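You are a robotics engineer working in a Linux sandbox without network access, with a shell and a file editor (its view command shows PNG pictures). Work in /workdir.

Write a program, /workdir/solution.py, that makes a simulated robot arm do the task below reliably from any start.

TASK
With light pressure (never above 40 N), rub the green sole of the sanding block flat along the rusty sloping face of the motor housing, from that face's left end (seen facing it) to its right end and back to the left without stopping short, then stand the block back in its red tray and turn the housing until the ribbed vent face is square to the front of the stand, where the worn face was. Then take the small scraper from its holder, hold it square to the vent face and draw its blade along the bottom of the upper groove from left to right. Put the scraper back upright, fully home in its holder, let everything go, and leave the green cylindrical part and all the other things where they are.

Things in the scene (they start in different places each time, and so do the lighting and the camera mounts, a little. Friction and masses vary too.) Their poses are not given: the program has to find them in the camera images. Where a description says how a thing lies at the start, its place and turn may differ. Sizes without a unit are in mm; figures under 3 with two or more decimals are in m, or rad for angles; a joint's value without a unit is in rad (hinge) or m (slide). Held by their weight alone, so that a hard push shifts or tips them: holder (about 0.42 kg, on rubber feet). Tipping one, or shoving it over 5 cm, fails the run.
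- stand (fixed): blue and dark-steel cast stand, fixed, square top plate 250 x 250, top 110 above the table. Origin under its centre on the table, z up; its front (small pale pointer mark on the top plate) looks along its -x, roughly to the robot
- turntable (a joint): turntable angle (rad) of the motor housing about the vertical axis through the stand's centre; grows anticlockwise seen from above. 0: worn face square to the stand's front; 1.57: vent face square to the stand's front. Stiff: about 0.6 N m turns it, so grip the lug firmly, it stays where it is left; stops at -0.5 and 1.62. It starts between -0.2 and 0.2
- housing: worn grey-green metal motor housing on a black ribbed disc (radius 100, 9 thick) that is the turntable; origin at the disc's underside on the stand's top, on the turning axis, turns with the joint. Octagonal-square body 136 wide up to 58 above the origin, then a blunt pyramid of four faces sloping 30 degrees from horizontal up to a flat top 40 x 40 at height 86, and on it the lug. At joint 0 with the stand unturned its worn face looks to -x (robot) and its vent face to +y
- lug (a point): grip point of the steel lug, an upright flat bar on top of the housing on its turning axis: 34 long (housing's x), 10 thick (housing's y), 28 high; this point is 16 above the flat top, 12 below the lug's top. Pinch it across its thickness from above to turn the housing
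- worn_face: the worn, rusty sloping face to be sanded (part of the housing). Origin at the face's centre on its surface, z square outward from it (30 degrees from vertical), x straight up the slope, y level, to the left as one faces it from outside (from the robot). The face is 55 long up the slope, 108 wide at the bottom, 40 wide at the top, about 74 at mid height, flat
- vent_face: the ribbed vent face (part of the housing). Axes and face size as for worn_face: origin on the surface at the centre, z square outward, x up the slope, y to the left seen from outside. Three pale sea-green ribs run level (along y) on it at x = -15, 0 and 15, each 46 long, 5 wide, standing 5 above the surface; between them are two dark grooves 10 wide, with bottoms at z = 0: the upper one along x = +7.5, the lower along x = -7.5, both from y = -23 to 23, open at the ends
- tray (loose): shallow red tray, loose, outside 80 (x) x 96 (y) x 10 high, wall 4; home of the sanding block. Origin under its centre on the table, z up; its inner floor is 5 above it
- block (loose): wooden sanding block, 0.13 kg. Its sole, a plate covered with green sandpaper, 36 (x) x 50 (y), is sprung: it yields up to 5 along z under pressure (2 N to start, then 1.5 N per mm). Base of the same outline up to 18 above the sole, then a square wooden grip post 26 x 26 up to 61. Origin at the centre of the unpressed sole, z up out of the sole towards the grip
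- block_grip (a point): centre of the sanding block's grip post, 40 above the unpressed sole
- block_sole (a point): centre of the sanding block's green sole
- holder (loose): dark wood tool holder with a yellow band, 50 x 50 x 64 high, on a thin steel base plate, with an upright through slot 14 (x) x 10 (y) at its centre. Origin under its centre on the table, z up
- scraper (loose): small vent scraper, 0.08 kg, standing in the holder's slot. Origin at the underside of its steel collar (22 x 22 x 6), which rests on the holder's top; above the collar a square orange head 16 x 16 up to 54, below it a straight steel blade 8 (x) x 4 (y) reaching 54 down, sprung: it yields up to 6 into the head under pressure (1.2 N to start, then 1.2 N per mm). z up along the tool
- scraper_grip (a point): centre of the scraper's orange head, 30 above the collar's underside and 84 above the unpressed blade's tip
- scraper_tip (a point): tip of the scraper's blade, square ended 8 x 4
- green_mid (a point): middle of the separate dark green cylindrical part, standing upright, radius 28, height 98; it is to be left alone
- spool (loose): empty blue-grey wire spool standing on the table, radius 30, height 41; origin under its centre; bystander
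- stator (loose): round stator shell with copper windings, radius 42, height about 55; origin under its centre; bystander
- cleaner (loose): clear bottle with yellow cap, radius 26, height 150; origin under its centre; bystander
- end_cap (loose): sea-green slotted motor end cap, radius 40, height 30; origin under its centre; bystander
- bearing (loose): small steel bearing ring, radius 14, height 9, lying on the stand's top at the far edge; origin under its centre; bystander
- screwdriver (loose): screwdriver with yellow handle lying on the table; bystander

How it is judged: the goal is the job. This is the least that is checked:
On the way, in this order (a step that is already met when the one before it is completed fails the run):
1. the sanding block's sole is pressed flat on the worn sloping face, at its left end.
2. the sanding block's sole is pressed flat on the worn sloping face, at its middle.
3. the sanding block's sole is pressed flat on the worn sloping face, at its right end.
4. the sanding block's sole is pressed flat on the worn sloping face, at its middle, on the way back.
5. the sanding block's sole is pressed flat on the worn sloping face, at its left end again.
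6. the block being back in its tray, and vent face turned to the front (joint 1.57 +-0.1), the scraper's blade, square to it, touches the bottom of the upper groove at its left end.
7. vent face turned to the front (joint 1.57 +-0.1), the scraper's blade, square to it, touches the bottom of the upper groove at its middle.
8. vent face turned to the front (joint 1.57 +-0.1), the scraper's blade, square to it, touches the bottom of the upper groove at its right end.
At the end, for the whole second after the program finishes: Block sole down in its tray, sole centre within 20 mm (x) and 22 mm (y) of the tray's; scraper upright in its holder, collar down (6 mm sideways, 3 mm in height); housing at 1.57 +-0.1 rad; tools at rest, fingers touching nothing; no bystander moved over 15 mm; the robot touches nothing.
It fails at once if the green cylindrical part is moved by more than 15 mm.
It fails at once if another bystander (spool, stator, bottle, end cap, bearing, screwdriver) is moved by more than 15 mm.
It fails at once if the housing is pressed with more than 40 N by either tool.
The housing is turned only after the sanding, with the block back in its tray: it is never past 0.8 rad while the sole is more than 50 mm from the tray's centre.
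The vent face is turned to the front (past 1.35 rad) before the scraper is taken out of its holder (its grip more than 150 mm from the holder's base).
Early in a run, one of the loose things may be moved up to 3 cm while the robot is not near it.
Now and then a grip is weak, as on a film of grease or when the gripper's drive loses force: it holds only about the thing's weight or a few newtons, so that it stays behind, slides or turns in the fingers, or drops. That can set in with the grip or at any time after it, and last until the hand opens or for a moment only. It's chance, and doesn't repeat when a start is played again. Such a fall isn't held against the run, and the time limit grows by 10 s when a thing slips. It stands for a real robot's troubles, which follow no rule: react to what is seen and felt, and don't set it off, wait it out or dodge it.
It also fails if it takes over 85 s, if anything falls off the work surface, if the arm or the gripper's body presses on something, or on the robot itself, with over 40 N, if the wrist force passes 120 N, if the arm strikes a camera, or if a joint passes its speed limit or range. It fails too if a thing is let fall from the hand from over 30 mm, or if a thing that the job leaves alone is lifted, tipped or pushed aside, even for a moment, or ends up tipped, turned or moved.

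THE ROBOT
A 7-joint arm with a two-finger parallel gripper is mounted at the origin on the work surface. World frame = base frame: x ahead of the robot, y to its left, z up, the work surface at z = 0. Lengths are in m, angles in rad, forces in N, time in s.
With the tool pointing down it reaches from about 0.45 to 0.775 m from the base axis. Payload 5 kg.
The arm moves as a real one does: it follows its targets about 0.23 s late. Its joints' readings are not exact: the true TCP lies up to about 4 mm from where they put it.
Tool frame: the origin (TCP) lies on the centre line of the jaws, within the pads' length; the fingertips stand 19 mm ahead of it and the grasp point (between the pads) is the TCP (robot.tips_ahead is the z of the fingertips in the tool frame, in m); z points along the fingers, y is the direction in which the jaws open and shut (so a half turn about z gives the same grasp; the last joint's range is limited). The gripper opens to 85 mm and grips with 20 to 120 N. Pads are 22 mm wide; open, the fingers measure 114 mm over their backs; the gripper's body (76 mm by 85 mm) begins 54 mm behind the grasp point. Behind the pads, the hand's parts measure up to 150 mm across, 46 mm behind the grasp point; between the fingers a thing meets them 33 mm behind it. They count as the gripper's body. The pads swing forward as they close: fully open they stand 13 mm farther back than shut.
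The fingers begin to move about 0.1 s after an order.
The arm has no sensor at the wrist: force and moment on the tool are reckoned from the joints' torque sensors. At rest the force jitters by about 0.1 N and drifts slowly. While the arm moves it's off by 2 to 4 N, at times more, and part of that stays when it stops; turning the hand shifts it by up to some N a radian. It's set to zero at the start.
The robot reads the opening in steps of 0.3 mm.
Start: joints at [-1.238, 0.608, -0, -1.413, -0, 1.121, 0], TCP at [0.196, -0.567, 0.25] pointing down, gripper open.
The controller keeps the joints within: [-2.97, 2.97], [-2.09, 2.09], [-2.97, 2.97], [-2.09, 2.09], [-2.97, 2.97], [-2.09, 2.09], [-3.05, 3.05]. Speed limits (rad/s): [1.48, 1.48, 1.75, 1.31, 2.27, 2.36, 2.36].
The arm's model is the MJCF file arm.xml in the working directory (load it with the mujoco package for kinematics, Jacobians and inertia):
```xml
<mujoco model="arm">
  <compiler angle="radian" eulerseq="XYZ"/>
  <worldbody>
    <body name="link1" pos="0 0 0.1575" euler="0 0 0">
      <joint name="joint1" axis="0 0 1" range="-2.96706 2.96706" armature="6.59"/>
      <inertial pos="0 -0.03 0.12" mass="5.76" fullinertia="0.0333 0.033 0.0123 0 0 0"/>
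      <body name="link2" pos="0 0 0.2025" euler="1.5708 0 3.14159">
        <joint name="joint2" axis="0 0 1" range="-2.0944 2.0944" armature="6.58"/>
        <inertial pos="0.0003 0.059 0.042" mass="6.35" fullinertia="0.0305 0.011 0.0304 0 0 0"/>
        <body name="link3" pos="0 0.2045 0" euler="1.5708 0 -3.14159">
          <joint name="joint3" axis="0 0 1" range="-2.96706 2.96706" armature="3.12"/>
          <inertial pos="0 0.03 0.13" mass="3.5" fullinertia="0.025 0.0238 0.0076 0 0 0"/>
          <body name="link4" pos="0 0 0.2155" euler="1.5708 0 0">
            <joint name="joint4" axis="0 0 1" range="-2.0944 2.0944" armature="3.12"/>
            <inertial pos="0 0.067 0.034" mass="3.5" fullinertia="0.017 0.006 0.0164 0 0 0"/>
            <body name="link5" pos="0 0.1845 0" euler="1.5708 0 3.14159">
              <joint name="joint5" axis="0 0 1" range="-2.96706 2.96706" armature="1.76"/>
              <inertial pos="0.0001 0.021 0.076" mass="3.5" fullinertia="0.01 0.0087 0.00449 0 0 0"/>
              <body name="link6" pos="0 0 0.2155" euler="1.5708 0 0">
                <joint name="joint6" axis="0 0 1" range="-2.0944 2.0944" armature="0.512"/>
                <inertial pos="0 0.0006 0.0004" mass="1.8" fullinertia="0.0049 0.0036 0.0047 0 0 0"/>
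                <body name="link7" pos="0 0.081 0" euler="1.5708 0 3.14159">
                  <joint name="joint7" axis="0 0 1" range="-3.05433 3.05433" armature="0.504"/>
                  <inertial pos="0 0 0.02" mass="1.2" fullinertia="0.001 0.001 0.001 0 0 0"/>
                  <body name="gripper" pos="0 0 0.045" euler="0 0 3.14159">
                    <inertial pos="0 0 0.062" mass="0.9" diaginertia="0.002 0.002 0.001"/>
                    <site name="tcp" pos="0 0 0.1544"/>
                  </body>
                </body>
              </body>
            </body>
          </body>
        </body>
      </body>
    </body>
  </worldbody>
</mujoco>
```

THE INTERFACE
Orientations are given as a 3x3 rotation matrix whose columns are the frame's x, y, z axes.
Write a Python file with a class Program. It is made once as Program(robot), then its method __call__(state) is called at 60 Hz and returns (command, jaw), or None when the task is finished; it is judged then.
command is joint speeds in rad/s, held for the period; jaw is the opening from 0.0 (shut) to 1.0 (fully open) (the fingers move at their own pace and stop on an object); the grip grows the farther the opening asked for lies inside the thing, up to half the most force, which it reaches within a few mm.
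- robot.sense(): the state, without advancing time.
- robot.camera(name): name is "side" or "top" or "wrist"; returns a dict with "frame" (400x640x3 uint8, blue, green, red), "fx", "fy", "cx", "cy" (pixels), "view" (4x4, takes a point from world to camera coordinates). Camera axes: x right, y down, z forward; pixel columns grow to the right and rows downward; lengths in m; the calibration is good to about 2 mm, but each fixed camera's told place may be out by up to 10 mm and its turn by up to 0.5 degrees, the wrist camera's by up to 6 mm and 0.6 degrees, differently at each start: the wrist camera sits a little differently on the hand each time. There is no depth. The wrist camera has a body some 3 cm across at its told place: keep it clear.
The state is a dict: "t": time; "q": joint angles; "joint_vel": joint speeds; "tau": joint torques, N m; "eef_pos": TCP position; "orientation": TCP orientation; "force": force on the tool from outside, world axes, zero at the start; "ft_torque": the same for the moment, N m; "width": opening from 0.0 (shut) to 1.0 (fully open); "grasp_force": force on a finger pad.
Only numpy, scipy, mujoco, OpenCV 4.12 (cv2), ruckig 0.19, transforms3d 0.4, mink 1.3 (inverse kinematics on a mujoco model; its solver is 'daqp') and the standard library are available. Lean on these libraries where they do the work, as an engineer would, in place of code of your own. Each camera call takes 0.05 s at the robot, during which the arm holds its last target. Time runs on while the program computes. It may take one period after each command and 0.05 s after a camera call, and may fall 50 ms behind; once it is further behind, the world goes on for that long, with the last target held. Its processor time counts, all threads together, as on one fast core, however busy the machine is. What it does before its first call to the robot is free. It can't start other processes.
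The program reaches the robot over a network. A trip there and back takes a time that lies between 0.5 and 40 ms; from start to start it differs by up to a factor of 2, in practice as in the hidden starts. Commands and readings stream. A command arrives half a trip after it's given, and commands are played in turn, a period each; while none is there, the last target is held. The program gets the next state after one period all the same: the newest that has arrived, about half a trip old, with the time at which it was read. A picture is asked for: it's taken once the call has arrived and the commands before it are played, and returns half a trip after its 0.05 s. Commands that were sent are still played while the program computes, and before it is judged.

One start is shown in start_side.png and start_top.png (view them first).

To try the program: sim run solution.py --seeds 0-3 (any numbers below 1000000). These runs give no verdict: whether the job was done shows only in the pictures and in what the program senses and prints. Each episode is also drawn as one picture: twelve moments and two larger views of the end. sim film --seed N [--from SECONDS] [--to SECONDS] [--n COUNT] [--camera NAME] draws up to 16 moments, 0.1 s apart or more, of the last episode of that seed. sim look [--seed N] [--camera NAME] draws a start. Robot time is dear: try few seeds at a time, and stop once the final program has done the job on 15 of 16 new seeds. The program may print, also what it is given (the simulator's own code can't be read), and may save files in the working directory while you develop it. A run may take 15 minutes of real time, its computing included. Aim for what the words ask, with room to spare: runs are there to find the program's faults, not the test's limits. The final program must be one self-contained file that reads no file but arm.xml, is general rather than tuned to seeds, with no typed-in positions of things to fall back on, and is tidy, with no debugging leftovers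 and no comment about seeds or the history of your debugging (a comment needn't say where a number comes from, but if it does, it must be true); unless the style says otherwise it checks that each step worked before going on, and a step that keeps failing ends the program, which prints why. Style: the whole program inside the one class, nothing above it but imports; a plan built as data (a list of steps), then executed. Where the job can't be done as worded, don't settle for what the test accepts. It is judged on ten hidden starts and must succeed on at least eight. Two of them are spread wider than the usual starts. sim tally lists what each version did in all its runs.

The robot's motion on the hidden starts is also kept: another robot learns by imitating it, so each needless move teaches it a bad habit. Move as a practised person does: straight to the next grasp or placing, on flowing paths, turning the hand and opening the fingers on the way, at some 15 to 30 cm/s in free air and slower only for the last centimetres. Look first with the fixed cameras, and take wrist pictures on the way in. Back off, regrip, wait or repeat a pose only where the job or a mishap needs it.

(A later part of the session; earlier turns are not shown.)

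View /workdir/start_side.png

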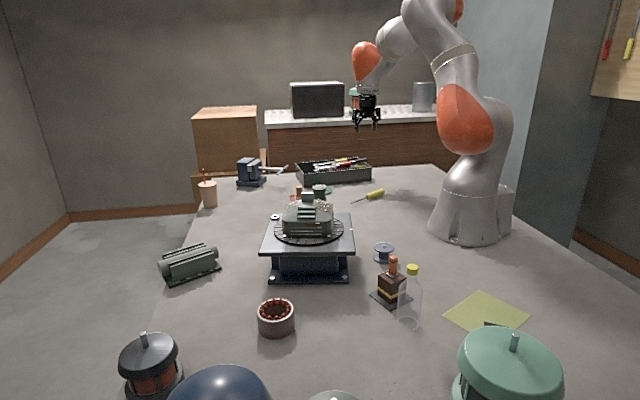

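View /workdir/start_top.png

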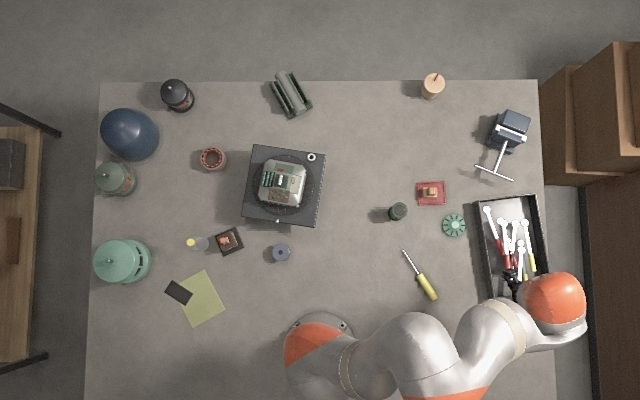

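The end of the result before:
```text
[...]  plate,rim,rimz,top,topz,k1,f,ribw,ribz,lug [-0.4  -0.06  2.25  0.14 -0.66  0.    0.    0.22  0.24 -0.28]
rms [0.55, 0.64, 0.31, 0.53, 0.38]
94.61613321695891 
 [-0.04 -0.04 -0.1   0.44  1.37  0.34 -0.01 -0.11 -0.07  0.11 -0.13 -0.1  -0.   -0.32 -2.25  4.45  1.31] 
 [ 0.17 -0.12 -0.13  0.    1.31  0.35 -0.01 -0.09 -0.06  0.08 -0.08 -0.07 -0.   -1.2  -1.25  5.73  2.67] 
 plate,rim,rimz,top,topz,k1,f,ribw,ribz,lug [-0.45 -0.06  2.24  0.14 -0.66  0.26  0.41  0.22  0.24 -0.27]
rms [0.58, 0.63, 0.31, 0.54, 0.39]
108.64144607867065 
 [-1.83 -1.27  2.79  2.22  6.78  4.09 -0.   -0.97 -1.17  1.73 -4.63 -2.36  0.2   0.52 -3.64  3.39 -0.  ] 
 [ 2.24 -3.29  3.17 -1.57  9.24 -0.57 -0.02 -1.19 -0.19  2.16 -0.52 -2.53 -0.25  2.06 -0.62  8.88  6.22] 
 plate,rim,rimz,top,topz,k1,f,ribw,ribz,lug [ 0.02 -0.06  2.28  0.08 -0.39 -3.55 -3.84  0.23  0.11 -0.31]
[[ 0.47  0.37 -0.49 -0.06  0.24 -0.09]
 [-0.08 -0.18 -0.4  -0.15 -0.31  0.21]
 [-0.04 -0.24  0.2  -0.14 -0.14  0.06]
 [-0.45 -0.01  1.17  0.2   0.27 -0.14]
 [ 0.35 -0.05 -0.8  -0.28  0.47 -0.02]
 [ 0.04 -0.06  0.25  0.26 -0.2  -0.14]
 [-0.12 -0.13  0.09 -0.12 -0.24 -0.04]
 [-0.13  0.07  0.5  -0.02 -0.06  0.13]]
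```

```bash
cd /workdir; cat > dev/col.py <<'E'
import pickle,cv2,numpy as np
P=pickle.load(open('data/e00.pkl','rb'))[1]; Q=pickle.load(open('data/e01.pkl','rb'))[1]
def ch(f,u,v):
    l=np.log(cv2.GaussianBlur(f.astype(np.float32),(0,0),1.2)+10); c=np.dstack([l[...,2]-l[...,1],l[...,1]-l[...,0],l.mean(2)]); m=np.median(c[:230].reshape(-1,3),0); return (c[v,u]-m).round(2)
f=P[4]['frame']
for n,u,v in [('posttop',342,175),('postside',338,148),('base',363,145),('baseshadow',315,145),('tray',330,108),('trayshade',295,150)]: print(n,ch(f,u,v))
f=P[10]['frame']
for n,u,v in [('headtop',360,190),('headside',356,163),('holder',335,150)]: print(n,ch(f,u,v))
E
python dev/col.py
cat > solution.py <<'E'
"""Sand the housing's worn face, turn the housing, scrape its vent groove, and put both tools back."""
import time
from collections import Counter, deque
from types import SimpleNamespace

import cv2
import mink
import mujoco
import numpy as np
from scipy.spatial import ConvexHull


class Program:
    """Steps are generators that advance one period per yield; pictures are worked on alongside.

    Poses are 4x4 matrices. A tool's frame has its origin at its grip point and z up its handle.
    The hand is steered by a 6-vector: position, tilt from straight down (2), and unwrapped yaw.
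    """

    DT = 1 / 60
    JOINT_SPEEDS = (1.48, 1.48, 1.75, 1.31, 2.27, 2.36, 2.36)
    CRUISE, SPIN = 0.28, 1.6            # m/s and rad/s in free air
    OPENING = 0.085
    STAND_TOP, LUG_TOP, TALLEST_BYSTANDER = 0.110, 0.224, 0.150
    SLOPE = np.radians(30)
    TRIES = 4

    class Mishap(Exception):
        """A step did not work."""

    def __init__(self, robot):
        cv2.setNumThreads(1)
        self.robot = robot
        model = mujoco.MjModel.from_xml_path("arm.xml")
        self.arm = mink.Configuration(model)
        self.tcp_task = mink.FrameTask("tcp", "site", position_cost=1.0, orientation_cost=0.3)
        self.elbow_task = mink.PostureTask(model, np.array([0, 0, 0.02, 0, 0, 0, 0]), gain=0.05)
        self.elbow_task.set_target(np.zeros(7))
        self.limits = [
            mink.ConfigurationLimit(model, min_distance_from_limits=0.025),
            mink.VelocityLimit(model, {f"joint{i + 1}": 0.8 * v for i, v in enumerate(self.JOINT_SPEEDS)})]

        worn = self.frame((-0.044, 0, 0.086 - 0.024 * np.tan(self.SLOPE)), (0, -self.SLOPE, 0))
        vent = self.spun(-np.pi / 2) @ worn
        self.shapes = self.build_shapes(worn, vent)
        # length: grip point to working end. seat: height of the grip point when at home.
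        # quarters: quarter turns of the tool in the hand, with their cost. The scraper is held so that
        # its blade's long side runs along the groove. track, ends: x and y of the stroke on the face.
        self.tools = {
            "block": SimpleNamespace(
                home="tray", thickness=0.026, length=0.040, seat=0.045, entry=0.0,
                quarters={0: 0, 2: 0, 1: 3, 3: 3}, face=worn, track=0.0, ends=(0.032, -0.032, 0.032),
                preload=2.0, spring=1500, squeeze=0.0022),
            "scraper": SimpleNamespace(
                home="holder", thickness=0.016, length=0.084, seat=0.094, entry=0.054,
                quarters={1: 0, 3: 0}, face=vent, track=0.0075, ends=(0.024, -0.024),
                preload=1.2, spring=1200, squeeze=0.003)}
        self.plan = [
            ("survey",),
            ("take", "block"), ("rub", "block"), ("stow", "block"),
            ("turn",),
            ("take", "scraper"), ("rub", "scraper"), ("stow", "scraper"),
            ("finish",)]

        self.at = {}                    # world poses of the things found
        self.posts = []                 # tall bystanders: (xy, radius, height)
        self.held = None                # name of the tool in the hand
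        self.grip = self.quarter = None  # that tool's pose in the hand: self.grip @ self.quarter
        self.mount = None               # the hand in the wrist camera's frame: (told, true)
        self.jaw = 1.0
        self.forces = deque(maxlen=9)
        self.state = self.steps = self.sight = self.lead = self.trail = None

    # ------------------------------------------------------------------ execution

    def __call__(self, state):
        deadline = time.process_time() + 0.008
        self.state = state
        self.forces.append(state["force"])
        if self.steps is None:
            self.arm.update(state["q"])
            self.lead = self.steering(self.hand())
            self.trail = deque([self.lead] * 15, maxlen=15)
            self.steps = self.execute()
        if next(self.steps, "done") == "done":
            return None
        while self.sight and time.process_time() < deadline:
            progress = next(self.sight, "done")
            if progress == "done":
                self.sight = None
            if progress == "later":
                break
        self.trail.append(self.lead)
        self.tcp_task.set_target(mink.SE3.from_matrix(self.pose(np.mean(self.trail, axis=0))))
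        speeds = mink.solve_ik(self.arm, [self.tcp_task, self.elbow_task], self.DT, "daqp", 1e-6, limits=self.limits)
        self.arm.integrate_inplace(speeds, self.DT)
        return speeds, self.jaw

    def execute(self):
        """Work through the plan; a failed step is preceded by whatever mends the situation and tried again."""
        todo, failures = deque(self.plan), Counter()
        while todo:
            step = todo.popleft()
            try:
                yield from getattr(self, step[0])(*step[1:])
            except self.Mishap as why:
                self.sight = None
                failures[step] += 1
                print(f"{self.state['t']:.1f} s, {' '.join(step)}: {why}")
                if failures[step] >= self.TRIES:
                    print("Giving up: this step keeps failing.")
                    return
                todo.extendleft(reversed(self.remedy(*step)))

    def remedy(self, action, *tool):
        """The steps that lead on after a failure."""
        take, stow, again = ("take", *tool), ("stow", *tool), (action, *tool)
        if action == "rub":
            return [stow, take, again] if self.held else [take, again]
        if action == "stow" and not self.held:
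            return [take, again]
        return [again]

    # ------------------------------------------------------------------ steps

    def survey(self):
        """Find everything roughly from above, and calibrate the wrist camera against the fingertips."""
        yield from self.calibrate()
        pic = self.picture("top")
        for name, height, spread, reach in (("stand", self.STAND_TOP, 0.6, 0.03), ("tray", 0, 0.8, 0.015),
                                            ("holder", 0, 0.75, 0.015)):
            guesses = [[self.frame((*xy, height), (0, 0, yaw)) for yaw in np.linspace(-spread, spread, 21)]
                       for xy in self.spots(pic, name)[:2]]
            fits = [self.complete(self.fit(pic, name, group, reach, (0.02, 0.02, 1e-4, 1e-4, 1e-4, 0.1)))
                    for group in guesses]
            pose, quality = max(fits, key=lambda fit: fit[1], default=(None, 0))
            if quality < 0.3:
                raise self.Mishap(f"the {name} is not to be seen from above")
            self.at[name] = self.levelled(pose)
        self.at["housing"] = self.at["stand"]
        for name, tool in self.tools.items():
            self.at[name] = self.at[tool.home] @ self.frame((0, 0, tool.seat))
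        self.posts = [(xy, radius, height) for name, radius, height in (("green", 0.028, 0.098), ("bottle", 0.026, 0.15))
                      for xy in self.spots(pic, name)]

    def take(self, name):
        """Grasp a tool and lift it clear of its home."""
        tool = self.tools[name]
        grip, quarter = self.choose_grasp(name)

        def above(height):
            return lambda: self.raised(self.at[name] @ np.linalg.inv(grip @ quarter), height)

        self.open_to(tool.thickness + 0.026)
        seen = self.watch(self.approach(lambda wide: self.see_at_home(name, wide), above(0.06), name))
        yield from self.travel(above(0.13))
        yield from self.move(above(0.06), 0.16)
        yield from self.require(seen, f"the {name} is not to be seen")
        yield from self.descend([(above(0.015), 0.12), (above(0), 0.06)], above(0.06))
        yield from self.close(tool.thickness, above(0.06))
        self.held, self.quarter = name, quarter
        self.grip = np.linalg.inv(self.hand()) @ self.at[name] @ quarter.T
        self.grip = self.squared(self.grip)
        start = self.pose(self.lead)
        yield from self.move(self.raised(start, tool.entry + 0.015), 0.12)

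    def rub(self, name):
        """Press the tool's working end on its face and draw it from end to end."""
        tool = self.tools[name]

        def spot(y, height):
            return lambda: (self.at["housing"] @ tool.face @ self.frame((tool.track, y, height + tool.length))
                            @ np.linalg.inv(self.grip))

        def view(wide):
            pic = self.picture()
            return (yield from self.see_grip(pic)) and (yield from self.see_housing(pic, 0.3 if wide else 0.04))

        y = tool.ends[0]
        seen = self.watch(self.approach(view, spot(y, 0.025), "housing"))
        yield from self.travel(spot(y, 0.06))
        yield from self.move(spot(y, 0.022), 0.1)
        yield from self.require(seen, f"the {name} and the housing are not to be seen together")
        before = self.grip
        try:
            yield from self.stroke(tool, spot)
        except self.Mishap:
            self.halt()
            yield from self.move(self.shifted(self.pose(self.lead), 0.04 * self.normal(tool)), 0.08, carrying=False)
            raise
        yield from self.move(spot(tool.ends[-1], 0.015), 0.08)
        seen = self.watch(self.after(0.35, lambda: self.see_grip(self.picture())))
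        yield from self.move(spot(tool.ends[-1], 0.06), 0.15)
        yield from self.require(seen, f"the {name} is not to be seen in the hand")
        if self.slipped(before, self.grip):
            raise self.Mishap(f"the {name} slipped in the fingers during the stroke")

    def stroke(self, tool, spot):
        """Touch down at the first end, then sweep, trimming the depth by the force felt."""
        normal = self.normal(tool)
        wanted = tool.preload + tool.spring * tool.squeeze
        y, depth, free = tool.ends[0], tool.squeeze, []
        surface = spot(y, 0)()[:3, 3]

        def note_free_force():
            if (self.state["eef_pos"] - surface) @ normal > 0.003:
                free.append(self.state["force"] @ normal)
            return bool(free) and pressure() > wanted + 6

        def pressure():
            return self.force() @ normal - np.mean(free[-15:] or [self.force() @ normal])

        def trim():
            nonlocal depth
            error = wanted - pressure()
            depth += self.DT * 1.6 / tool.spring * np.clip(error - np.clip(error, -0.7, 0.7), -6, 3)
            if abs(depth - tool.squeeze) > 0.004:
                raise self.Mishap("the face is not felt where it was seen")
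            if pressure() > 20 or np.linalg.norm(self.force()) > 28:
                raise self.Mishap("the tool meets too much resistance")
            felt.append(pressure())

        for height, speed in ((0.006, 0.05), (-depth, 0.018)):
            if (yield from self.move(spot(y, height), speed, note_free_force)):
                raise self.Mishap("the tool met something above the face")
        if (yield from self.settle(0.0005, note_free_force)):
            raise self.Mishap("the tool met something above the face")
        felt = []
        while abs(wanted - pressure()) > 1.5:
            trim()
            yield from self.move(spot(y, -depth), 0.018)
        felt.clear()
        for y in tool.ends[1:]:
            yield from self.move(lambda: spot(y, -depth)(), 0.045, trim)
            while abs((self.state["eef_pos"] - self.lead[:3]) @ self.pose(self.lead)[:3, 1]) > 0.0012:
                trim()
                yield from self.move(spot(y, -depth), 0.045)
        if np.percentile(felt, 5) < 1.5:
            raise self.Mishap("the pressure was lost on the way")

    def stow(self, name):
        """Stand the tool in its home and let go."""
        tool = self.tools[name]
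        quarter = self.choose_placing(name)

        def above(height):
            return lambda: self.at[tool.home] @ self.frame((0, 0, tool.seat + height)) @ np.linalg.inv(self.grip @ quarter)

        def view(wide):
            pic = self.picture()
            return (yield from self.see_grip(pic)) and (yield from self.see_home(pic, tool.home, wide))

        hover = tool.entry + 0.025
        seen = self.watch(self.approach(view, above(hover), tool.home))
        yield from self.travel(above(hover + 0.06))
        yield from self.move(above(hover), 0.14)
        yield from self.require(seen, f"the {name} and the {tool.home} are not to be seen together")
        legs = [(above(tool.entry + 0.005), 0.07)]
        if tool.entry:
            legs += [(above(tool.entry - 0.009), 0.025), (above(0.005), 0.08)]
        yield from self.descend(legs + [(above(-0.0005), 0.025)], above(hover), limit=6, near=0.003)
        self.held = None
        self.at[name] = self.at[tool.home] @ self.frame((0, 0, tool.seat))
        yield from self.release(tool.thickness + 0.026)
        start = self.pose(self.lead)
        seen = self.watch(self.after(0.4, lambda: self.see_at_home(name, False)))
        yield from self.move(self.raised(start, 0.05), 0.15)
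        yield from self.move(self.raised(start, 0.13), 0.2)
        yield from self.require(seen, f"the {name} does not stand in the {tool.home}")

    def turn(self):
        """Pinch the lug and turn the vent face to the stand's front."""
        def above(height):
            return lambda: self.at["housing"] @ self.frame((0, 0, 0.109 + height), (np.pi, 0, 0))

        def left_to_turn():
            return self.wrapped(self.yaw(self.at["stand"]) + np.pi / 2 - self.yaw(self.at["housing"]))

        self.open_to(0.036)
        seen = self.watch(self.approach(lambda wide: self.see_housing(self.picture(), 0.3 if wide else 0.04),
                                        above(0.04), "housing"))
        yield from self.travel(above(0.06))
        yield from self.move(above(0.035), 0.1)
        yield from self.require(seen, "the housing is not to be seen")
        yield from self.descend([(above(0), 0.07)], above(0.05))
        yield from self.close(0.010, above(0.05))

        lug, start = self.at["housing"], self.lead[5]
        goal = start + left_to_turn()

        def follow():
            self.at["housing"] = lug @ self.spun(self.wrapped(self.yaw(self.hand()) - start))

        def measure_lag():
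            nonlocal goal
            while goal - self.lead[5] > 0.05:
                yield "later"
            follow()
            pic = self.picture()
            if (yield from self.see_housing(pic, 0.2)):
                goal += np.clip(self.wrapped(self.yaw(pic["hand"]) + left_to_turn() - goal), -0.1, 0.2)
            return True

        self.watch(measure_lag())
        rest, pried = self.force(), False
        while (self.sight or abs(self.wrapped(goal - self.yaw(self.hand()))) > 0.006) and not pried:
            push = (self.force() - rest)[:2]
            give = 0.0004 * self.DT * (push - np.clip(push, -4, 4))
            self.lead = self.lead + [*give, 0, 0, 0, np.clip(goal - self.lead[5], -0.9 * self.DT, 0.9 * self.DT)]
            pried = self.width() > 0.018
            yield
        self.sight = None
        self.halt()
        follow()
        yield from self.release(0.036)
        seen = self.watch(self.after(0.35, lambda: self.see_housing(self.picture(), 0.6 if pried else 0.15)))
        yield from self.move(self.raised(self.pose(self.lead), 0.05), 0.12)
        yield from self.require(seen, "the housing is not to be seen")
        if abs(left_to_turn()) > 0.05:
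            raise self.Mishap(f"the housing is {left_to_turn():.2f} rad short of square")

    def finish(self):
        yield from self.settle(0.002)

    # ------------------------------------------------------------------ choosing grasps

    def choose_grasp(self, name):
        """The cheapest grasp that can be reached both at the tool and at its face.

        The hand is pitched against the tool, so that it stands more upright on the sloping face.
        """
        tool = self.tools[name]
        work = self.at["housing"] @ tool.face @ self.frame((tool.track, 0, tool.length + 0.03))
        options = []
        for pitch in np.radians([15, 22, 30]):
            grip = self.frame(rotvec=(0, pitch, 0)) @ self.frame((0, 0, 0.003), (np.pi, 0, 0))
            for turns, cost in tool.quarters.items():
                quarter = self.spun(turns * np.pi / 2)
                there, at_work = self.at[name] @ np.linalg.inv(grip @ quarter), work @ np.linalg.inv(grip)
                yaws = [self.lead[5], self.steering(there)[5], self.steering(at_work)[5]]
                cost += 4 * pitch + 0.5 * np.abs(np.diff(yaws)) @ (1, 2) + self.awkwardness(there, name) + self.strain(at_work)
                options.append((cost, grip, quarter))
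        return min(options, key=lambda option: option[0])[1:]

    def choose_placing(self, name):
        """The tool goes home the way it came out, or half a turn from it."""
        return self.quarter

    def awkwardness(self, hand, name):
        """Cost of a hand pose: for being hard to reach, and for coming close to other things."""
        points = self.apply(hand, self.shapes["hand"])
        plate = np.abs(self.apply(np.linalg.inv(self.at["stand"]), points)[:, :2]).max(axis=1) - 0.125
        gaps = [np.maximum(plate, points[:, 2] - self.STAND_TOP - 0.009)]
        axis = self.at["stand"][:2, 3]
        others = [(self.at[other][:2, 3], 0.03, self.at[other][2, 3] + 0.025) for other in self.tools if other != name]
        for xy, radius, height in [(axis, 0.087, 0.18), (axis, 0.04, self.LUG_TOP), *others, *self.posts]:
            gaps.append(np.maximum(np.linalg.norm(points[:, :2] - xy, axis=1) - radius, points[:, 2] - height))
        return self.strain(hand) + np.interp(np.min(gaps), (-0.05, 0.005, 0.015, 0.035), (60, 20, 4, 0))

    def strain(self, hand):
        """Cost of a hand pose near the limits of the elbow or of the last joint."""
        wrist = hand[:3, 3] - 0.2804 * hand[:3, 2]
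        span = np.linalg.norm(wrist - (0, 0, 0.36))
        twist = abs(self.steering(hand)[5] - np.arctan2(wrist[1], wrist[0]))
        return (np.interp(span, (0.3, 0.42, 0.44, 0.785, 0.81, 0.9), (150, 30, 0, 0, 30, 150))
                + np.interp(twist, (2.75, 3.0), (0, 40)))

    # ------------------------------------------------------------------ motion

    def move(self, goal, speed, stop=None, carrying=True):
        """Lead the hand straight to a goal (a pose, or a function giving it). True if stop() cut the move short."""
        while True:
            arrived = self.advance(self.steering(goal() if callable(goal) else goal), speed)
            yield
            if carrying:
                self.check_held()
            if stop and stop():
                self.halt()
                return True
            if arrived:
                return False

    def advance(self, goal, speed):
        gap = goal - self.lead
        duration = max(np.linalg.norm(gap[:3]) / speed, np.linalg.norm(gap[3:]) / self.SPIN, self.DT)
        self.lead = self.lead + gap * self.DT / duration
        return duration <= self.DT

    def travel(self, goal):
        """Swing about the base to a goal, over the tallest things on the way, turning the hand meanwhile."""
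        start, end = self.lead, self.steering(goal())
        share = np.linspace(0, 1, 25)
        path = start + np.outer(share, end - start)
        radius, angle = (np.interp(share, (0, 1), [f(p[1], p[0]) for p in (start, end)]) for f in (np.hypot, np.arctan2))
        path[:, 0], path[:, 1] = radius * np.cos(angle), radius * np.sin(angle)
        if np.linalg.norm(end[:2] - start[:2]) > 0.05 or abs(end[5] - start[5]) > 0.6:
            off_axis = np.linalg.norm(path[:, :2] - self.at["stand"][:2, 3], axis=1)
            floor = np.interp(off_axis, (0.06, 0.16, 0.2), (self.LUG_TOP, 0.185, self.TALLEST_BYSTANDER))
            hang = self.tools[self.held].length + 0.005 if self.held else 0.019
            heights = np.maximum(path[:, 2], floor + hang + 0.015)
            corners = np.sort(ConvexHull(np.c_[np.r_[share, 0, 1], np.r_[heights, -1, -1]]).vertices)[:-2]
            path[:, 2] = np.interp(share, share[corners], heights[corners])
        path, share = np.vstack([start, path, end]), np.r_[0, share, 1]
        legs = np.diff(path, axis=0)
        times = np.r_[0, np.cumsum(np.maximum(np.linalg.norm(legs[:, :3], axis=1) / self.CRUISE,
                                              np.linalg.norm(legs[:, 3:], axis=1) / self.SPIN) + 1e-9)]
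        for now in np.arange(self.DT, times[-1] + self.DT, self.DT):
            revision = self.steering(goal(), end[5]) - end
            point = np.array([np.interp(now, times, column) for column in path.T])
            self.advance(point + np.interp(now, times, share) * revision, 1.15 * self.CRUISE)
            yield
            self.check_held()

    def descend(self, legs, retreat, limit=12, near=0.0):
        """Go down by legs of (goal, speed). On meeting something short of the end, go back up and fail."""
        free = []

        def blocked():
            if len(free) < 15:
                free.append(self.state["force"][2])
            return len(free) == 15 and self.force()[2] - np.mean(free) > limit

        for goal, speed in legs:
            stopped = yield from self.move(goal, speed, blocked)
            if stopped:
                break
        else:
            stopped = yield from self.settle(0.0015, blocked)
        if stopped and self.state["eef_pos"][2] - legs[-1][0]()[2, 3] > near:
            yield from self.move(retreat, 0.1)
            raise self.Mishap("met something on the way down")

    def settle(self, tolerance, stop=None):
        """Wait until the hand has caught up with its lead. True if stop() cut the wait short."""
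        for _ in range(60):
            if np.linalg.norm(self.state["eef_pos"] - self.lead[:3]) < tolerance:
                break
            yield
            if stop and stop():
                self.halt()
                return True
        return False

    def halt(self):
        self.lead = self.steering(self.hand(), self.lead[5])
        self.trail.extend([self.lead] * self.trail.maxlen)

    def open_to(self, width):
        self.jaw = width / self.OPENING

    def close(self, thickness, retreat):
        """Shut the fingers on something of known thickness."""
        self.jaw, widths = 0.0, deque(maxlen=5)
        for _ in range(60):
            yield
            widths.append(self.width())
            if self.state["grasp_force"] > 15 and len(widths) == 5 and np.ptp(widths) < 0.0004:
                break
        if abs(self.width() - thickness) > 0.004:
            found = self.width()
            yield from self.release(thickness + 0.026)
            yield from self.move(retreat, 0.12)
            raise self.Mishap(f"the fingers stopped at {1000 * found:.0f} mm")

    def release(self, width):
        self.open_to(width)
        for _ in range(45):
            yield
            if self.width() > width - 0.014:
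                break

    def check_held(self):
        if self.held and self.width() < self.tools[self.held].thickness - 0.006:
            name, self.held = self.held, None
            self.halt()
            raise self.Mishap(f"the {name} is no longer in the hand")

    def hand(self):
        pose = self.frame(self.state["eef_pos"])
        pose[:3, :3] = self.state["orientation"]
        return pose

    def width(self):
        return self.state["width"] * self.OPENING

    def force(self):
        return np.mean(self.forces, axis=0)

    def normal(self, tool):
        return (self.at["housing"] @ tool.face)[:3, 2]

    # ------------------------------------------------------------------ looking

    def watch(self, job):
        """Run a looking job alongside the motion; its result turns up in the list returned."""
        result = []

        def run():
            result.append((yield from job))
        self.sight = run()
        return result

    def require(self, result, complaint):
        while not result:
            yield
            self.check_held()
        if not result[0]:
            raise self.Mishap(complaint)

    def approach(self, look, goal, name):
        """Look once widely when the thing comes into view, and once more from close by."""
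        def distance():
            return np.linalg.norm(goal()[:3, 3] - self.state["eef_pos"])

        def in_view():
            u, v, depth = self.apply(self.mount[1] @ np.linalg.inv(self.hand()), self.at[name][:3, 3])
            return abs(u) < 0.55 * depth and -0.35 * depth < v < 0.05 * depth

        while distance() > 0.1 and not (distance() < 0.2 and in_view()):
            yield "later"
        found = yield from look(True)
        for limit in (0.045, 0.01):
            give_up = self.state["t"] + 2.5
            while distance() > limit and self.state["t"] < give_up:
                yield "later"
            found = yield from look(not found)
            if found:
                break
        return found

    def after(self, delay, look):
        start = self.state["t"]
        while self.state["t"] < start + delay:
            yield "later"
        return (yield from look())

    def picture(self, camera="wrist"):
        pic = dict(self.robot.camera(camera), screens=[])
        if camera == "wrist" and self.mount:
            pic["hand"] = np.linalg.inv(pic["view"]) @ self.mount[0]
            pic["view"] = self.mount[1] @ np.linalg.inv(pic["hand"])
            pic["screens"] = [(self.finger_hulls(), pic["hand"])]
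        return pic

    def calibrate(self):
        """Find how the wrist camera really sits, from where it sees the open fingertips."""
        if self.mount:
            return
        pic, hand = self.picture(), self.hand()
        guesses = [hand @ self.frame((-0.4 * depth, 0, depth)) for depth in np.linspace(-0.009, 0.009, 13)]
        seen, quality = self.complete(self.fit(pic, "pads", guesses, 0.011, (0.004, 0.004, 0.004, 1e-4, 1e-4, 0.006)))
        if quality < 0.6:
            yield from self.move(self.raised(hand, 0.04), 0.15)
            yield from self.settle(0.0002)
            raise self.Mishap("the fingertips are not to be made out")
        self.mount = (pic["view"] @ hand, pic["view"] @ seen)

    def see_upright(self, pic, name, guess, reach, spread, height_doubt=0.002):
        """Update the pose of a thing standing level, searching within reach and spread (yaw) of a guess."""
        pitch = 0.04 if name == "housing" else 0.1
        count = int(np.ceil(spread / pitch))
        guesses = [guess @ self.spun(pitch * k) for k in range(-count, count + 1)]
        pose, quality = yield from self.fit(pic, name, guesses, reach, (0.02, 0.02, height_doubt, 0.005, 0.005, 0.1))
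        if quality >= 0.5:
            self.at[name] = self.levelled(pose)
        return quality >= 0.5

    def see_housing(self, pic, spread):
        guess = self.at["housing"]
        return (yield from self.see_upright(pic, "housing", guess, 0.025 if spread > 0.2 else 0.008, spread, 0.004))

    def see_home(self, pic, name, wide):
        guess = self.at[name].copy()
        guess[2, 3] = 0
        return (yield from self.see_upright(pic, name, guess, 0.05 if wide else 0.008, 0.3 if wide else 0.0))

    def see_at_home(self, name, wide):
        """Find a tool's home, and the tool standing in it."""
        tool, pic = self.tools[name], self.picture()
        offset = np.linalg.inv(self.at[tool.home]) @ self.at[name]
        if not (yield from self.see_home(pic, tool.home, wide)):
            return False
        offset[2, 3] = tool.seat
        self.at[name] = self.at[tool.home] @ offset
        pic["screens"].append((self.shapes[tool.home].hulls, self.at[tool.home]))
        loose = wide and not tool.entry
        return (yield from self.see_upright(pic, name, self.at[name], 0.025 if loose else 0.006,
                                            0.6 if loose else 0.2, 0.0007))

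    def see_grip(self, pic):
        """Measure how the tool sits in the hand: between the pads it can only slide and pitch."""
        guesses = [pic["hand"] @ self.grip @ self.frame((0, 0, slide), (0, pitch, 0)) @ self.quarter
                   for slide in (-0.01, -0.005, 0, 0.005, 0.01) for pitch in np.linspace(-0.45, 0.45, 7)]
        swap = np.abs(self.quarter[:3, :3].T)
        doubt = np.r_[swap @ (0.003, 0.0007, 0.003), swap @ (0.01, 0.08, 0.01)]
        pose, quality = yield from self.fit(pic, self.held, guesses, 0.006, doubt)
        if quality >= 0.5:
            self.grip = np.linalg.inv(pic["hand"]) @ pose @ self.quarter.T
        pic["screens"].append((self.shapes[self.held].hulls, pic["hand"] @ self.grip @ self.quarter))
        return quality >= 0.5

    def slipped(self, before, after):
        change = np.linalg.inv(before) @ after
        return np.linalg.norm(change[:3, 3]) > 0.004 or abs(change[0, 2]) > 0.08

    def squared(self, grip):
        """A grip as the shut pads leave it: centred between them and flat against them."""
        pitch = np.arctan2(-grip[0, 2], -grip[2, 2])
        return self.frame((grip[0, 3], 0, grip[2, 3]), (0, pitch, 0)) @ self.frame(rotvec=(np.pi, 0, 0))

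    # ------------------------------------------------------------------ image processing

    def spots(self, pic, name):
        """Likely places (x, y) of a thing in the top picture, best first, by colour and size."""
        height = {"stand": 0.13, "tray": 0.008, "holder": 0.11, "green": 0.08, "bottle": 0.15}[name]
        cell, corner = (0.008 if name == "stand" else 0.004), np.array([0.1, -0.7])
        lens = np.array([[pic["fx"], 0, pic["cx"]], [0, pic["fy"], pic["cy"]], [0, 0, 1]])
        plane = np.array([[cell, 0, corner[0]], [0, cell, corner[1]], [0, 0, height], [0, 0, 1]])
        red, yellow, light = cv2.split(cv2.warpPerspective(
            self.tints(pic), lens @ pic["view"][:3] @ plane, (int(0.8 / cell), int(1.4 / cell)),
            flags=cv2.WARP_INVERSE_MAP | cv2.INTER_LINEAR))

        def mean(image, inner, outer):
            n = int(outer / cell) + 1
            radius = np.hypot(*np.mgrid[-n:n + 1, -n:n + 1]) * cell
            mask = np.float32((radius >= inner) & (radius <= outer))
            return cv2.filter2D(image, -1, mask / mask.sum())

        if name == "stand":
            dark = mean(light, 0.09, 0.12)
            score, least = np.minimum(mean(light, 0, 0.06), mean(light, 0.18, 0.21)) - dark, 0.1
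        elif name == "tray":
            paint = np.clip(red - 2 * np.abs(yellow), 0, 0.3)
            score, least = mean(paint, 0.028, 0.042) - mean(paint, 0.065, 0.08), 0.06
        elif name == "holder":
            head = mean(red + yellow + 0.5 * light, 0, 0.007) - mean(red + yellow + 0.5 * light, 0.02, 0.035)
            score, least = np.minimum(head, 1.5 * (mean(light, 0.06, 0.075) - mean(light, 0.015, 0.035))), 0.12
        elif name == "green":
            paint = np.clip(np.minimum(-red, -0.4 * light), 0, 0.15)
            score, least = mean(paint, 0, 0.028) - mean(paint, 0.04, 0.055), 0.035
        else:
            paint = np.clip(yellow - np.abs(red), 0, 0.25)
            score, least = mean(paint, 0, 0.012) - 4 * mean(paint, 0.024, 0.036), 0.1
        rows, columns = np.nonzero((score > least) & (score == cv2.dilate(score, np.ones((21, 21)))))
        order = np.argsort(-score[rows, columns])
        return list(corner + cell * np.c_[columns, rows][order])

    @staticmethod
    def tints(pic):
        """Redness, yellowness and lightness of each pixel, as log ratios against the picture's median."""
        if "tints" not in pic:
            logs = cv2.LUT(cv2.GaussianBlur(pic["frame"], (0, 0), 0.8), np.log(np.arange(10, 266, dtype=np.float32)))
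            tints = cv2.transform(logs, np.array([[0, -1, 1], [-1, 1, 0], [1 / 3] * 3], np.float32))
            pic["tints"] = cv2.subtract(tints, (*np.median(tints[:280:8, ::8], axis=(0, 1)).tolist(), 0))
        return pic["tints"]

    def fit(self, pic, name, guesses, reach, doubt):
        """Match a shape to a picture. Gives its pose and the share of its visible edges that was found.

        reach: how far sideways from the guesses to search. doubt: how freely the pose may change,
        as standard deviations along and about the shape's own axes.
        """
        shape = self.shapes[name]
        match = yield from self.search(pic, shape, guesses, reach)
        if match is None:
            return guesses[0], 0.0
        return (yield from self.refine(pic, shape, *match, np.array(doubt)))

    def search(self, pic, shape, guesses, reach):
        """The guess, and the shift in the picture, at which the shape's edges and colour fit best."""
        views = []
        for pose in guesses:
            seen, pixels, normals = self.outline(pic, shape, pose)
            if seen.sum() > 15:
                spots = self.apply(pose, shape.paint)
                spots = self.project(pic, spots[self.visible(pic, spots, [(shape.hulls, pose)])])
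                views.append((pose, pixels[seen], normals[seen], spots))
            yield
        if not views:
            return None
        r = int(reach * pic["fx"] / max(self.apply(pic["view"], views[0][0][:3, 3])[2], 0.1)) + 1
        extent = np.vstack([view[k] for view in views for k in (1, 3)])
        low, high = extent.min(axis=0).astype(int) - r - 2, extent.max(axis=0).astype(int) + r + 3

        def crop(image):
            return cv2.warpAffine(image, np.c_[np.eye(2), -low], (high - low).tolist(), flags=cv2.INTER_NEAREST,
                                  borderMode=cv2.BORDER_REPLICATE)

        image = cv2.GaussianBlur(np.float32(crop(pic["frame"])), (0, 0), 0.8)
        image = cv2.transform(cv2.sqrt(image * image + 900), np.float32(2 * np.eye(3) - 1 / 3))
        gx, gy = cv2.Sobel(image, -1, 1, 0, scale=1 / 8), cv2.Sobel(image, -1, 0, 1, scale=1 / 8)
        cos2, sin2 = (cv2.transform(g, np.full((1, 3), 1 / 3)) for g in (gx * gx - gy * gy, 2 * gx * gy))
        gain = 1 / (cv2.magnitude(cos2, sin2) + 16)
        yield
        maps = [cv2.GaussianBlur(np.maximum(cv2.addWeighted(cos2, np.cos(a), sin2, np.sin(a), 0) * gain, 0) ** 2, (0, 0), 1.0)
                for a in np.arange(8) * np.pi / 4]
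        yield
        if shape.colour:
            maps.append(np.clip(shape.colour(*cv2.split(crop(self.tints(pic)))), 0, 1))
        windows = np.lib.stride_tricks.sliding_window_view(np.array(maps), (2 * r + 1,) * 2, axis=(1, 2))
        matches = []
        for pose, pixels, normals, spots in views:
            yield
            directions = np.round(np.arctan2(normals[:, 1], normals[:, 0]) * 8 / np.pi).astype(int) % 8
            u, v = (np.round(pixels).astype(int) - low - r).T
            score = windows[directions, v, u].mean(axis=0)
            if len(spots):
                u, v = (np.round(spots).astype(int) - low - r).T
                score += 0.5 * windows[8, v, u].mean(axis=0)
            _, best, _, place = cv2.minMaxLoc(score)
            matches.append((best, pose, np.array(place) - r))
        return max(matches, key=lambda match: match[0])[1:]

    def refine(self, pic, shape, guess, shift, doubt):
        """Robust Gauss-Newton on the distances from the shape's edges to the edges in the picture."""
        def moved(x):
            return guess @ self.frame(*np.split(x * doubt, 2))

        seen = self.outline(pic, shape, guess)[0]
        slope = self.jacobian(pic, shape.points[seen], guess).reshape(-1, 6) * doubt
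        x = np.linalg.solve(slope.T @ slope + np.eye(6) * seen.sum(), slope.T @ np.tile(shift, seen.sum()))
        if "light" not in pic:
            pic["light"] = cv2.GaussianBlur(cv2.LUT(pic["frame"], np.float32(np.linspace(0, 1, 256) ** 2.2)), (0, 0), 0.7)
        for reach in (4, 3, 2, 2):
            yield
            seen, pixels, normals = self.outline(pic, shape, moved(x))
            if seen.sum() < 15:
                return guess, 0.0
            offsets, trust = self.nearest_edges(pic["light"], pixels[seen], normals[seen], reach)
            slope = np.einsum("ni,nij->nj", normals[seen], self.jacobian(pic, shape.points[seen], moved(x))) * doubt
            step = np.zeros(6)
            for _ in range(4):
                weights = 0.5 * trust / (1 + ((offsets - slope @ step) / (0.3 * reach)) ** 2) ** 2
                step = np.linalg.solve(slope.T @ (slope * weights[:, None]) + np.eye(6), slope.T @ (weights * offsets) - x)
            x = x + step
        return moved(x), np.mean((np.abs(offsets - slope @ step) < 1) & (trust > 0))

    @staticmethod
    def nearest_edges(light, pixels, normals, reach):
        """Sub-pixel offset along each normal to the likeliest edge, and a weight for its contrast."""
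        steps = np.arange(-reach - 1, reach + 1.1, 0.5)
        lines = pixels[:, None] + steps[:, None] * normals[:, None]
        along = (normals[:, ::-1] * (1, -1))[:, None]
        profiles = sum(cv2.remap(light, np.float32(lines + k * along), None, cv2.INTER_LINEAR) for k in (-1, 0, 1)) / 3
        change = profiles[:, 2:] - profiles[:, :-2]
        contrast = np.linalg.norm(2 * change - change.mean(axis=2, keepdims=True), axis=2)
        contrast *= 67 / (profiles.mean(axis=(1, 2))[:, None] + 0.02) ** 0.55
        left, middle, right = contrast[:, :-2], contrast[:, 1:-1], contrast[:, 2:]
        peak = (middle >= left) & (middle > right) & (middle > 2.5)
        offsets = steps[2:-2] + peak * 0.25 * (left - right) / np.minimum(left - 2 * middle + right, -1e-6)
        best = np.arange(len(pixels)), np.argmax(peak * np.sqrt(middle) * np.exp(-0.5 * (offsets / reach) ** 2), axis=1)
        return offsets[best], peak[best] * middle[best] / (middle[best] + 6)

    def outline(self, pic, shape, pose):
        """For each edge point of a shape: whether it can be seen, its pixel, and the edge's normal there."""
        points = self.apply(pose, shape.points)
        pixels = self.project(pic, points)
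        along = self.project(pic, points + 0.001 * shape.tangents @ pose[:3, :3].T) - pixels
        length = np.linalg.norm(along, axis=1) + 1e-9
        seen = self.visible(pic, points, [(shape.hulls, pose)]) & (length > 0.25 * np.median(length))
        return seen, pixels, along[:, ::-1] * (1, -1) / length[:, None]

    def visible(self, pic, points, screens):
        """Which points lie in the picture with no convex solid between them and the camera."""
        pixels, eye = self.project(pic, points), np.linalg.inv(pic["view"])[:3, 3]
        seen = (pixels > 6).all(axis=1) & (pixels < (633, 393)).all(axis=1)
        for hulls, pose in screens + pic["screens"]:
            for hull in hulls:
                planes = hull @ np.linalg.inv(pose)
                near, far = points @ planes[:, :3].T + planes[:, 3] + 0.0002, planes[:, :3] @ eye + planes[:, 3]
                cut = near / (near - far + 1e-12)
                seen &= np.where(near > far, cut, 0).max(axis=1, initial=0) >= np.where(near > far, 1, cut).min(axis=1, initial=1)
        return seen

    def jacobian(self, pic, points, pose):
        """How the pixels of a shape's points move as it shifts along, and turns about, its own axes."""
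        axes = np.eye(3)[:, None]
        moves = np.concatenate([axes + 0 * points, np.cross(axes, points)])
        before, after = (self.project(pic, self.apply(pose, p)) for p in (points, points + 1e-5 * moves))
        return (after - before).transpose(1, 2, 0) / 1e-5

    def project(self, pic, points):
        local = self.apply(pic["view"], points)
        return local[..., :2] / np.maximum(local[..., 2:], 0.01) * (pic["fx"], pic["fy"]) + (pic["cx"], pic["cy"])

    @staticmethod
    def complete(job):
        """Run a looking job to its end at once."""
        while True:
            try:
                next(job)
            except StopIteration as end:
                return end.value

    # ------------------------------------------------------------------ shapes (sizes in mm)

    def build_shapes(self, worn, vent):
        """Edges to look for, solids that hide them, and spots of a tell-tale colour. Rounded edges are drawn inset."""
        rect, box = self.rect, self.box

        def ring(corners):
            return list(zip(corners, np.roll(corners, -1, axis=0)))

        def uprights(solid):
            return list(zip(solid[:4], solid[4:]))

        def sides(half, z0, z1):
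            return np.vstack([rect(a, b, z) for a, b in ((half, half / 2), (half / 2, half)) for z in np.linspace(z0, z1, 3)])

        rim = np.array([(x, y, 59.5) for x, y in ((68, 54), (54, 68), (-54, 68), (-68, 54),
                                                  (-68, -54), (-54, -68), (54, -68), (68, -54))]) / 1000
        ribs = [self.apply(vent, box(2.6, 23, 0, 5, x)) for x in (-15, 0, 15)]
        markings = [rect(20.8, 20.8, 86), self.apply(worn, rect(22, 33, 0.2)), self.apply(vent, rect(22.5, 24.7, 0.2))]
        base, post = box(18, 25, -40, -22), box(13, 13, -22, 21)
        collar, head, blade = box(11, 11, -30, -24), box(8, 8, -24, 24), box(4, 2, -84, -30)
        pad_edges = [((10.2, 42, 3.2), (10.2, 49.5, 3.2)), ((-8, 42.5, 3.2), (9, 42.5, 3.2)), ((11.8, 49.1, 3.2), (11.8, 49.1, -9))]
        pad_edges += [np.array(edge) * (1, -1, 1) for edge in pad_edges] + [((-9.65, 42.5, 0), (-9.65, 42.5, -21))]
        return {
            "pads": self.shape(np.array(pad_edges) / 1000, 0.0012),
            "stand": self.shape(ring(rect(124, 124, 0)), 0.01),
            "housing": self.shape(
                [edge for corners in (rim, rect(16.2, 4.4, 114), *markings) for edge in ring(corners)]
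                + [edge for rib in ribs for edge in ring(rib[4:])[1::2]], 0.006,
                [np.vstack([rim * (1, 1, 0.97), rim * (1, 1, 0), rect(20, 20, 86)]), box(17, 5, 86, 114), *ribs]),
            "tray": self.shape(
                ring(rect(40, 48, 10)) + ring(rect(36, 44, 10)), 0.006, [],
                np.vstack([rect(38, y, 10) for y in (10, 30, 46)] + [rect(x, 46, 10) for x in (8, 24)]),
                lambda red, yellow, light: 3 * (red - 2 * np.abs(yellow))),
            "holder": self.shape(
                ring(rect(25, 25, 64)) + uprights(box(25, 25, 3, 64)) + ring(rect(38, 38, 3)), 0.005,
                [box(25, 25, 3, 64)], np.vstack([rect(21, 21, 64), rect(21, 8, 64), rect(8, 21, 64)]),
                lambda red, yellow, light: 6 * red),
            "block": self.shape(
                ring(rect(17.7, 24.7, -22)) + ring(rect(12.5, 12.5, 20.6)) + uprights(box(12.4, 12.4, -20, 19)), 0.003,
                [base - (0, 0, 0.0001), box(12.4, 12.4, -22, 20.6)],
                np.vstack([rect(15, 21, -22), rect(5, 21, -22), rect(7, 7, 21), sides(13, -14, 14)]),
                lambda red, yellow, light: 8 * yellow),
            "scraper": self.shape(
                ring(collar[4:]) + ring(rect(7.6, 7.6, 23.5)) + uprights(box(7.4, 7.4, -23, 22)) + uprights(blade)
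                + ring(blade[:4]), 0.003, [collar, box(7.4, 7.4, -24, 23.5), blade],
                np.vstack([rect(4, 4, 24), sides(8, -18, 8)]),
                lambda red, yellow, light: 4 * (red + yellow) - 1.5),
            # the hand's outermost points: fingertips, knuckles, body, wrist and camera
            "hand": np.vstack([box(11, 40, -15, 17), box(20, 70, -60, -35), rect(20, 55, -45), box(38, 43, -110, -54),
                               rect(38, 0, -54), rect(52, 52, -160), box(18, 18, -142, -106, 69, -22)])}

    def finger_hulls(self):
        half = 500 * self.width()
        return self.hulls([self.box(40, 45, -150, -50)] + [
            solid for side in (-1, 1) for solid in (self.box(12.5, 7, -22, 20, 0, side * (half + 6)),
                                                    self.box(21, 35 - 0.3 * half, -70, -14, 0, side * (35 + 0.3 * half)))])

    def shape(self, edges, spacing, solids=(), paint=np.zeros((0, 3)), colour=None):
        points, tangents = [], []
        for a, b in edges:
            length = np.linalg.norm(b - a)
            count, trim = max(2, round(length / spacing)), min(0.2, 0.0015 / length)
            points.append(a + np.outer(trim + (1 - 2 * trim) * (np.arange(count) + 0.5) / count, b - a))
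            tangents.append(np.tile((b - a) / length, (count, 1)))
        return SimpleNamespace(points=np.vstack(points), tangents=np.vstack(tangents), hulls=self.hulls(solids),
                               paint=paint, colour=colour)

    @staticmethod
    def hulls(solids):
        return [np.unique(ConvexHull(solid).equations.round(6), axis=0) for solid in solids]

    @staticmethod
    def rect(half_x, half_y, z, x=0.0, y=0.0):
        return np.array([(x + a * half_x, y + b * half_y, z) for a, b in ((1, 1), (-1, 1), (-1, -1), (1, -1))]) / 1000

    def box(self, half_x, half_y, z0, z1, x=0.0, y=0.0):
        return np.vstack([self.rect(half_x, half_y, z, x, y) for z in (z0, z1)])

    # ------------------------------------------------------------------ poses

    @staticmethod
    def frame(position=(0, 0, 0), rotvec=(0, 0, 0)):
        pose = np.eye(4)
        pose[:3, :3], pose[:3, 3] = cv2.Rodrigues(np.array(rotvec, float))[0], position
        return pose

    def spun(self, yaw):
        return self.frame(rotvec=(0, 0, yaw))

    def shifted(self, pose, offset):
        return self.frame(offset) @ pose

    def raised(self, pose, height):
        return self.shifted(pose, (0, 0, height))

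    def levelled(self, pose):
        return self.frame(pose[:3, 3], (0, 0, self.yaw(pose)))

    @staticmethod
    def yaw(pose):
        return np.arctan2(pose[1, 0], pose[0, 0])

    @staticmethod
    def wrapped(angle):
        return (angle + np.pi) % (2 * np.pi) - np.pi

    @staticmethod
    def apply(pose, points):
        return points @ pose[:3, :3].T + pose[:3, 3]

    def pose(self, steering):
        return self.frame(steering[:3], (*steering[3:5], 0)) @ self.spun(steering[5]) @ np.diag([1.0, -1, -1, 1])

    def steering(self, pose, yaw_near=None):
        """The 6-vector of a hand pose, with the yaw that keeps the last joint in range unless told otherwise."""
        lean = np.array([pose[1, 2], -pose[0, 2]])
        tilt = lean / np.sinc(np.arccos(np.clip(-pose[2, 2], -1, 1)) / np.pi)
        if yaw_near is None:
            wrist = pose[:3, 3] - 0.2804 * pose[:3, 2]
            yaw_near = np.arctan2(wrist[1], wrist[0])
        yaw = self.yaw(self.frame(rotvec=(*-tilt, 0)) @ pose)
        return np.r_[pose[:3, 3], tilt, yaw_near + self.wrapped(yaw - yaw_near)]
E
cat > dev/t4.py <<'E'
import sys,glob; sys.path.insert(0,'.')
from solution import *; import pickle
np.set_printoptions(precision=3,suppress=True,linewidth=170)
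class R:
    def __init__(s,d): s.d=d
    def camera(s,n): return s.d[n]
class P(Program):
    def fit(s,pic,name,*a):
        r=yield from super().fit(pic,name,*a); s.q.append(f'{name[:2]}{r[1]:.2f}'); return r
ims=[];V=[]
files=sorted(glob.glob('data/p*.pkl'))[int(sys.argv[1]) if len(sys.argv)>1 else 0:][:24]
for f in files:
    d=pickle.load(open(f,'rb')); s=P(R(d)); s.q=[]; s.state=d['st']; t=time.process_time()
    try: s.complete(s.survey())
    except Exception as e: print(f,'FAIL',repr(e),s.q); continue
    v=(np.linalg.inv(s.mount[0])@s.mount[1])[:3,3]*1000; V.append(v)
    print(f[-7:-4],round(time.process_time()-t,2),*s.q,*[np.r_[s.at[n][:2,3],s.yaw(s.at[n])] for n in ('stand','tray','holder')],len(s.posts))
    s.lead=s.steering(s.hand()); g=[s.choose_grasp('block')]; s.at['housing']=s.at['stand']@s.spun(1.57); s.lead[5]=1.57; g.append(s.choose_grasp('scraper'))
    print('      ',[(round(np.degrees(np.arcsin(-a[0,2]))),round(s.yaw(b)/1.57),round(s.awkwardness(s.at[n]@np.linalg.inv(a@b),n),1)) for (a,b),n in zip(g,s.tools)])
    pic=d['top']; im=cv2.resize(pic['frame'],None,fx=1.5,fy=1.5)
    for n in ('stand','tray','holder'):
        for p in s.project(pic,s.apply(s.at[n],s.shapes[n].points)): cv2.circle(im,tuple(((p+.5)*1.5).astype(int).tolist()),0,(0,255,0))
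    for xy,r,h in s.posts: cv2.circle(im,tuple((s.project(pic,np.r_[xy,h])*1.5).astype(int).tolist()),10,(255,0,255) if h<.1 else (255,0,0))
    ims.append(im[130:450,240:720])
print(np.mean(V,0))
while len(ims)%4: ims.append(ims[0]*0)
cv2.imwrite('pics/a.png',np.vstack([np.hstack(ims[i:i+4]) for i in range(0,len(ims),4)]))
E
OMP_NUM_THREADS=1 python dev/t4.py
```

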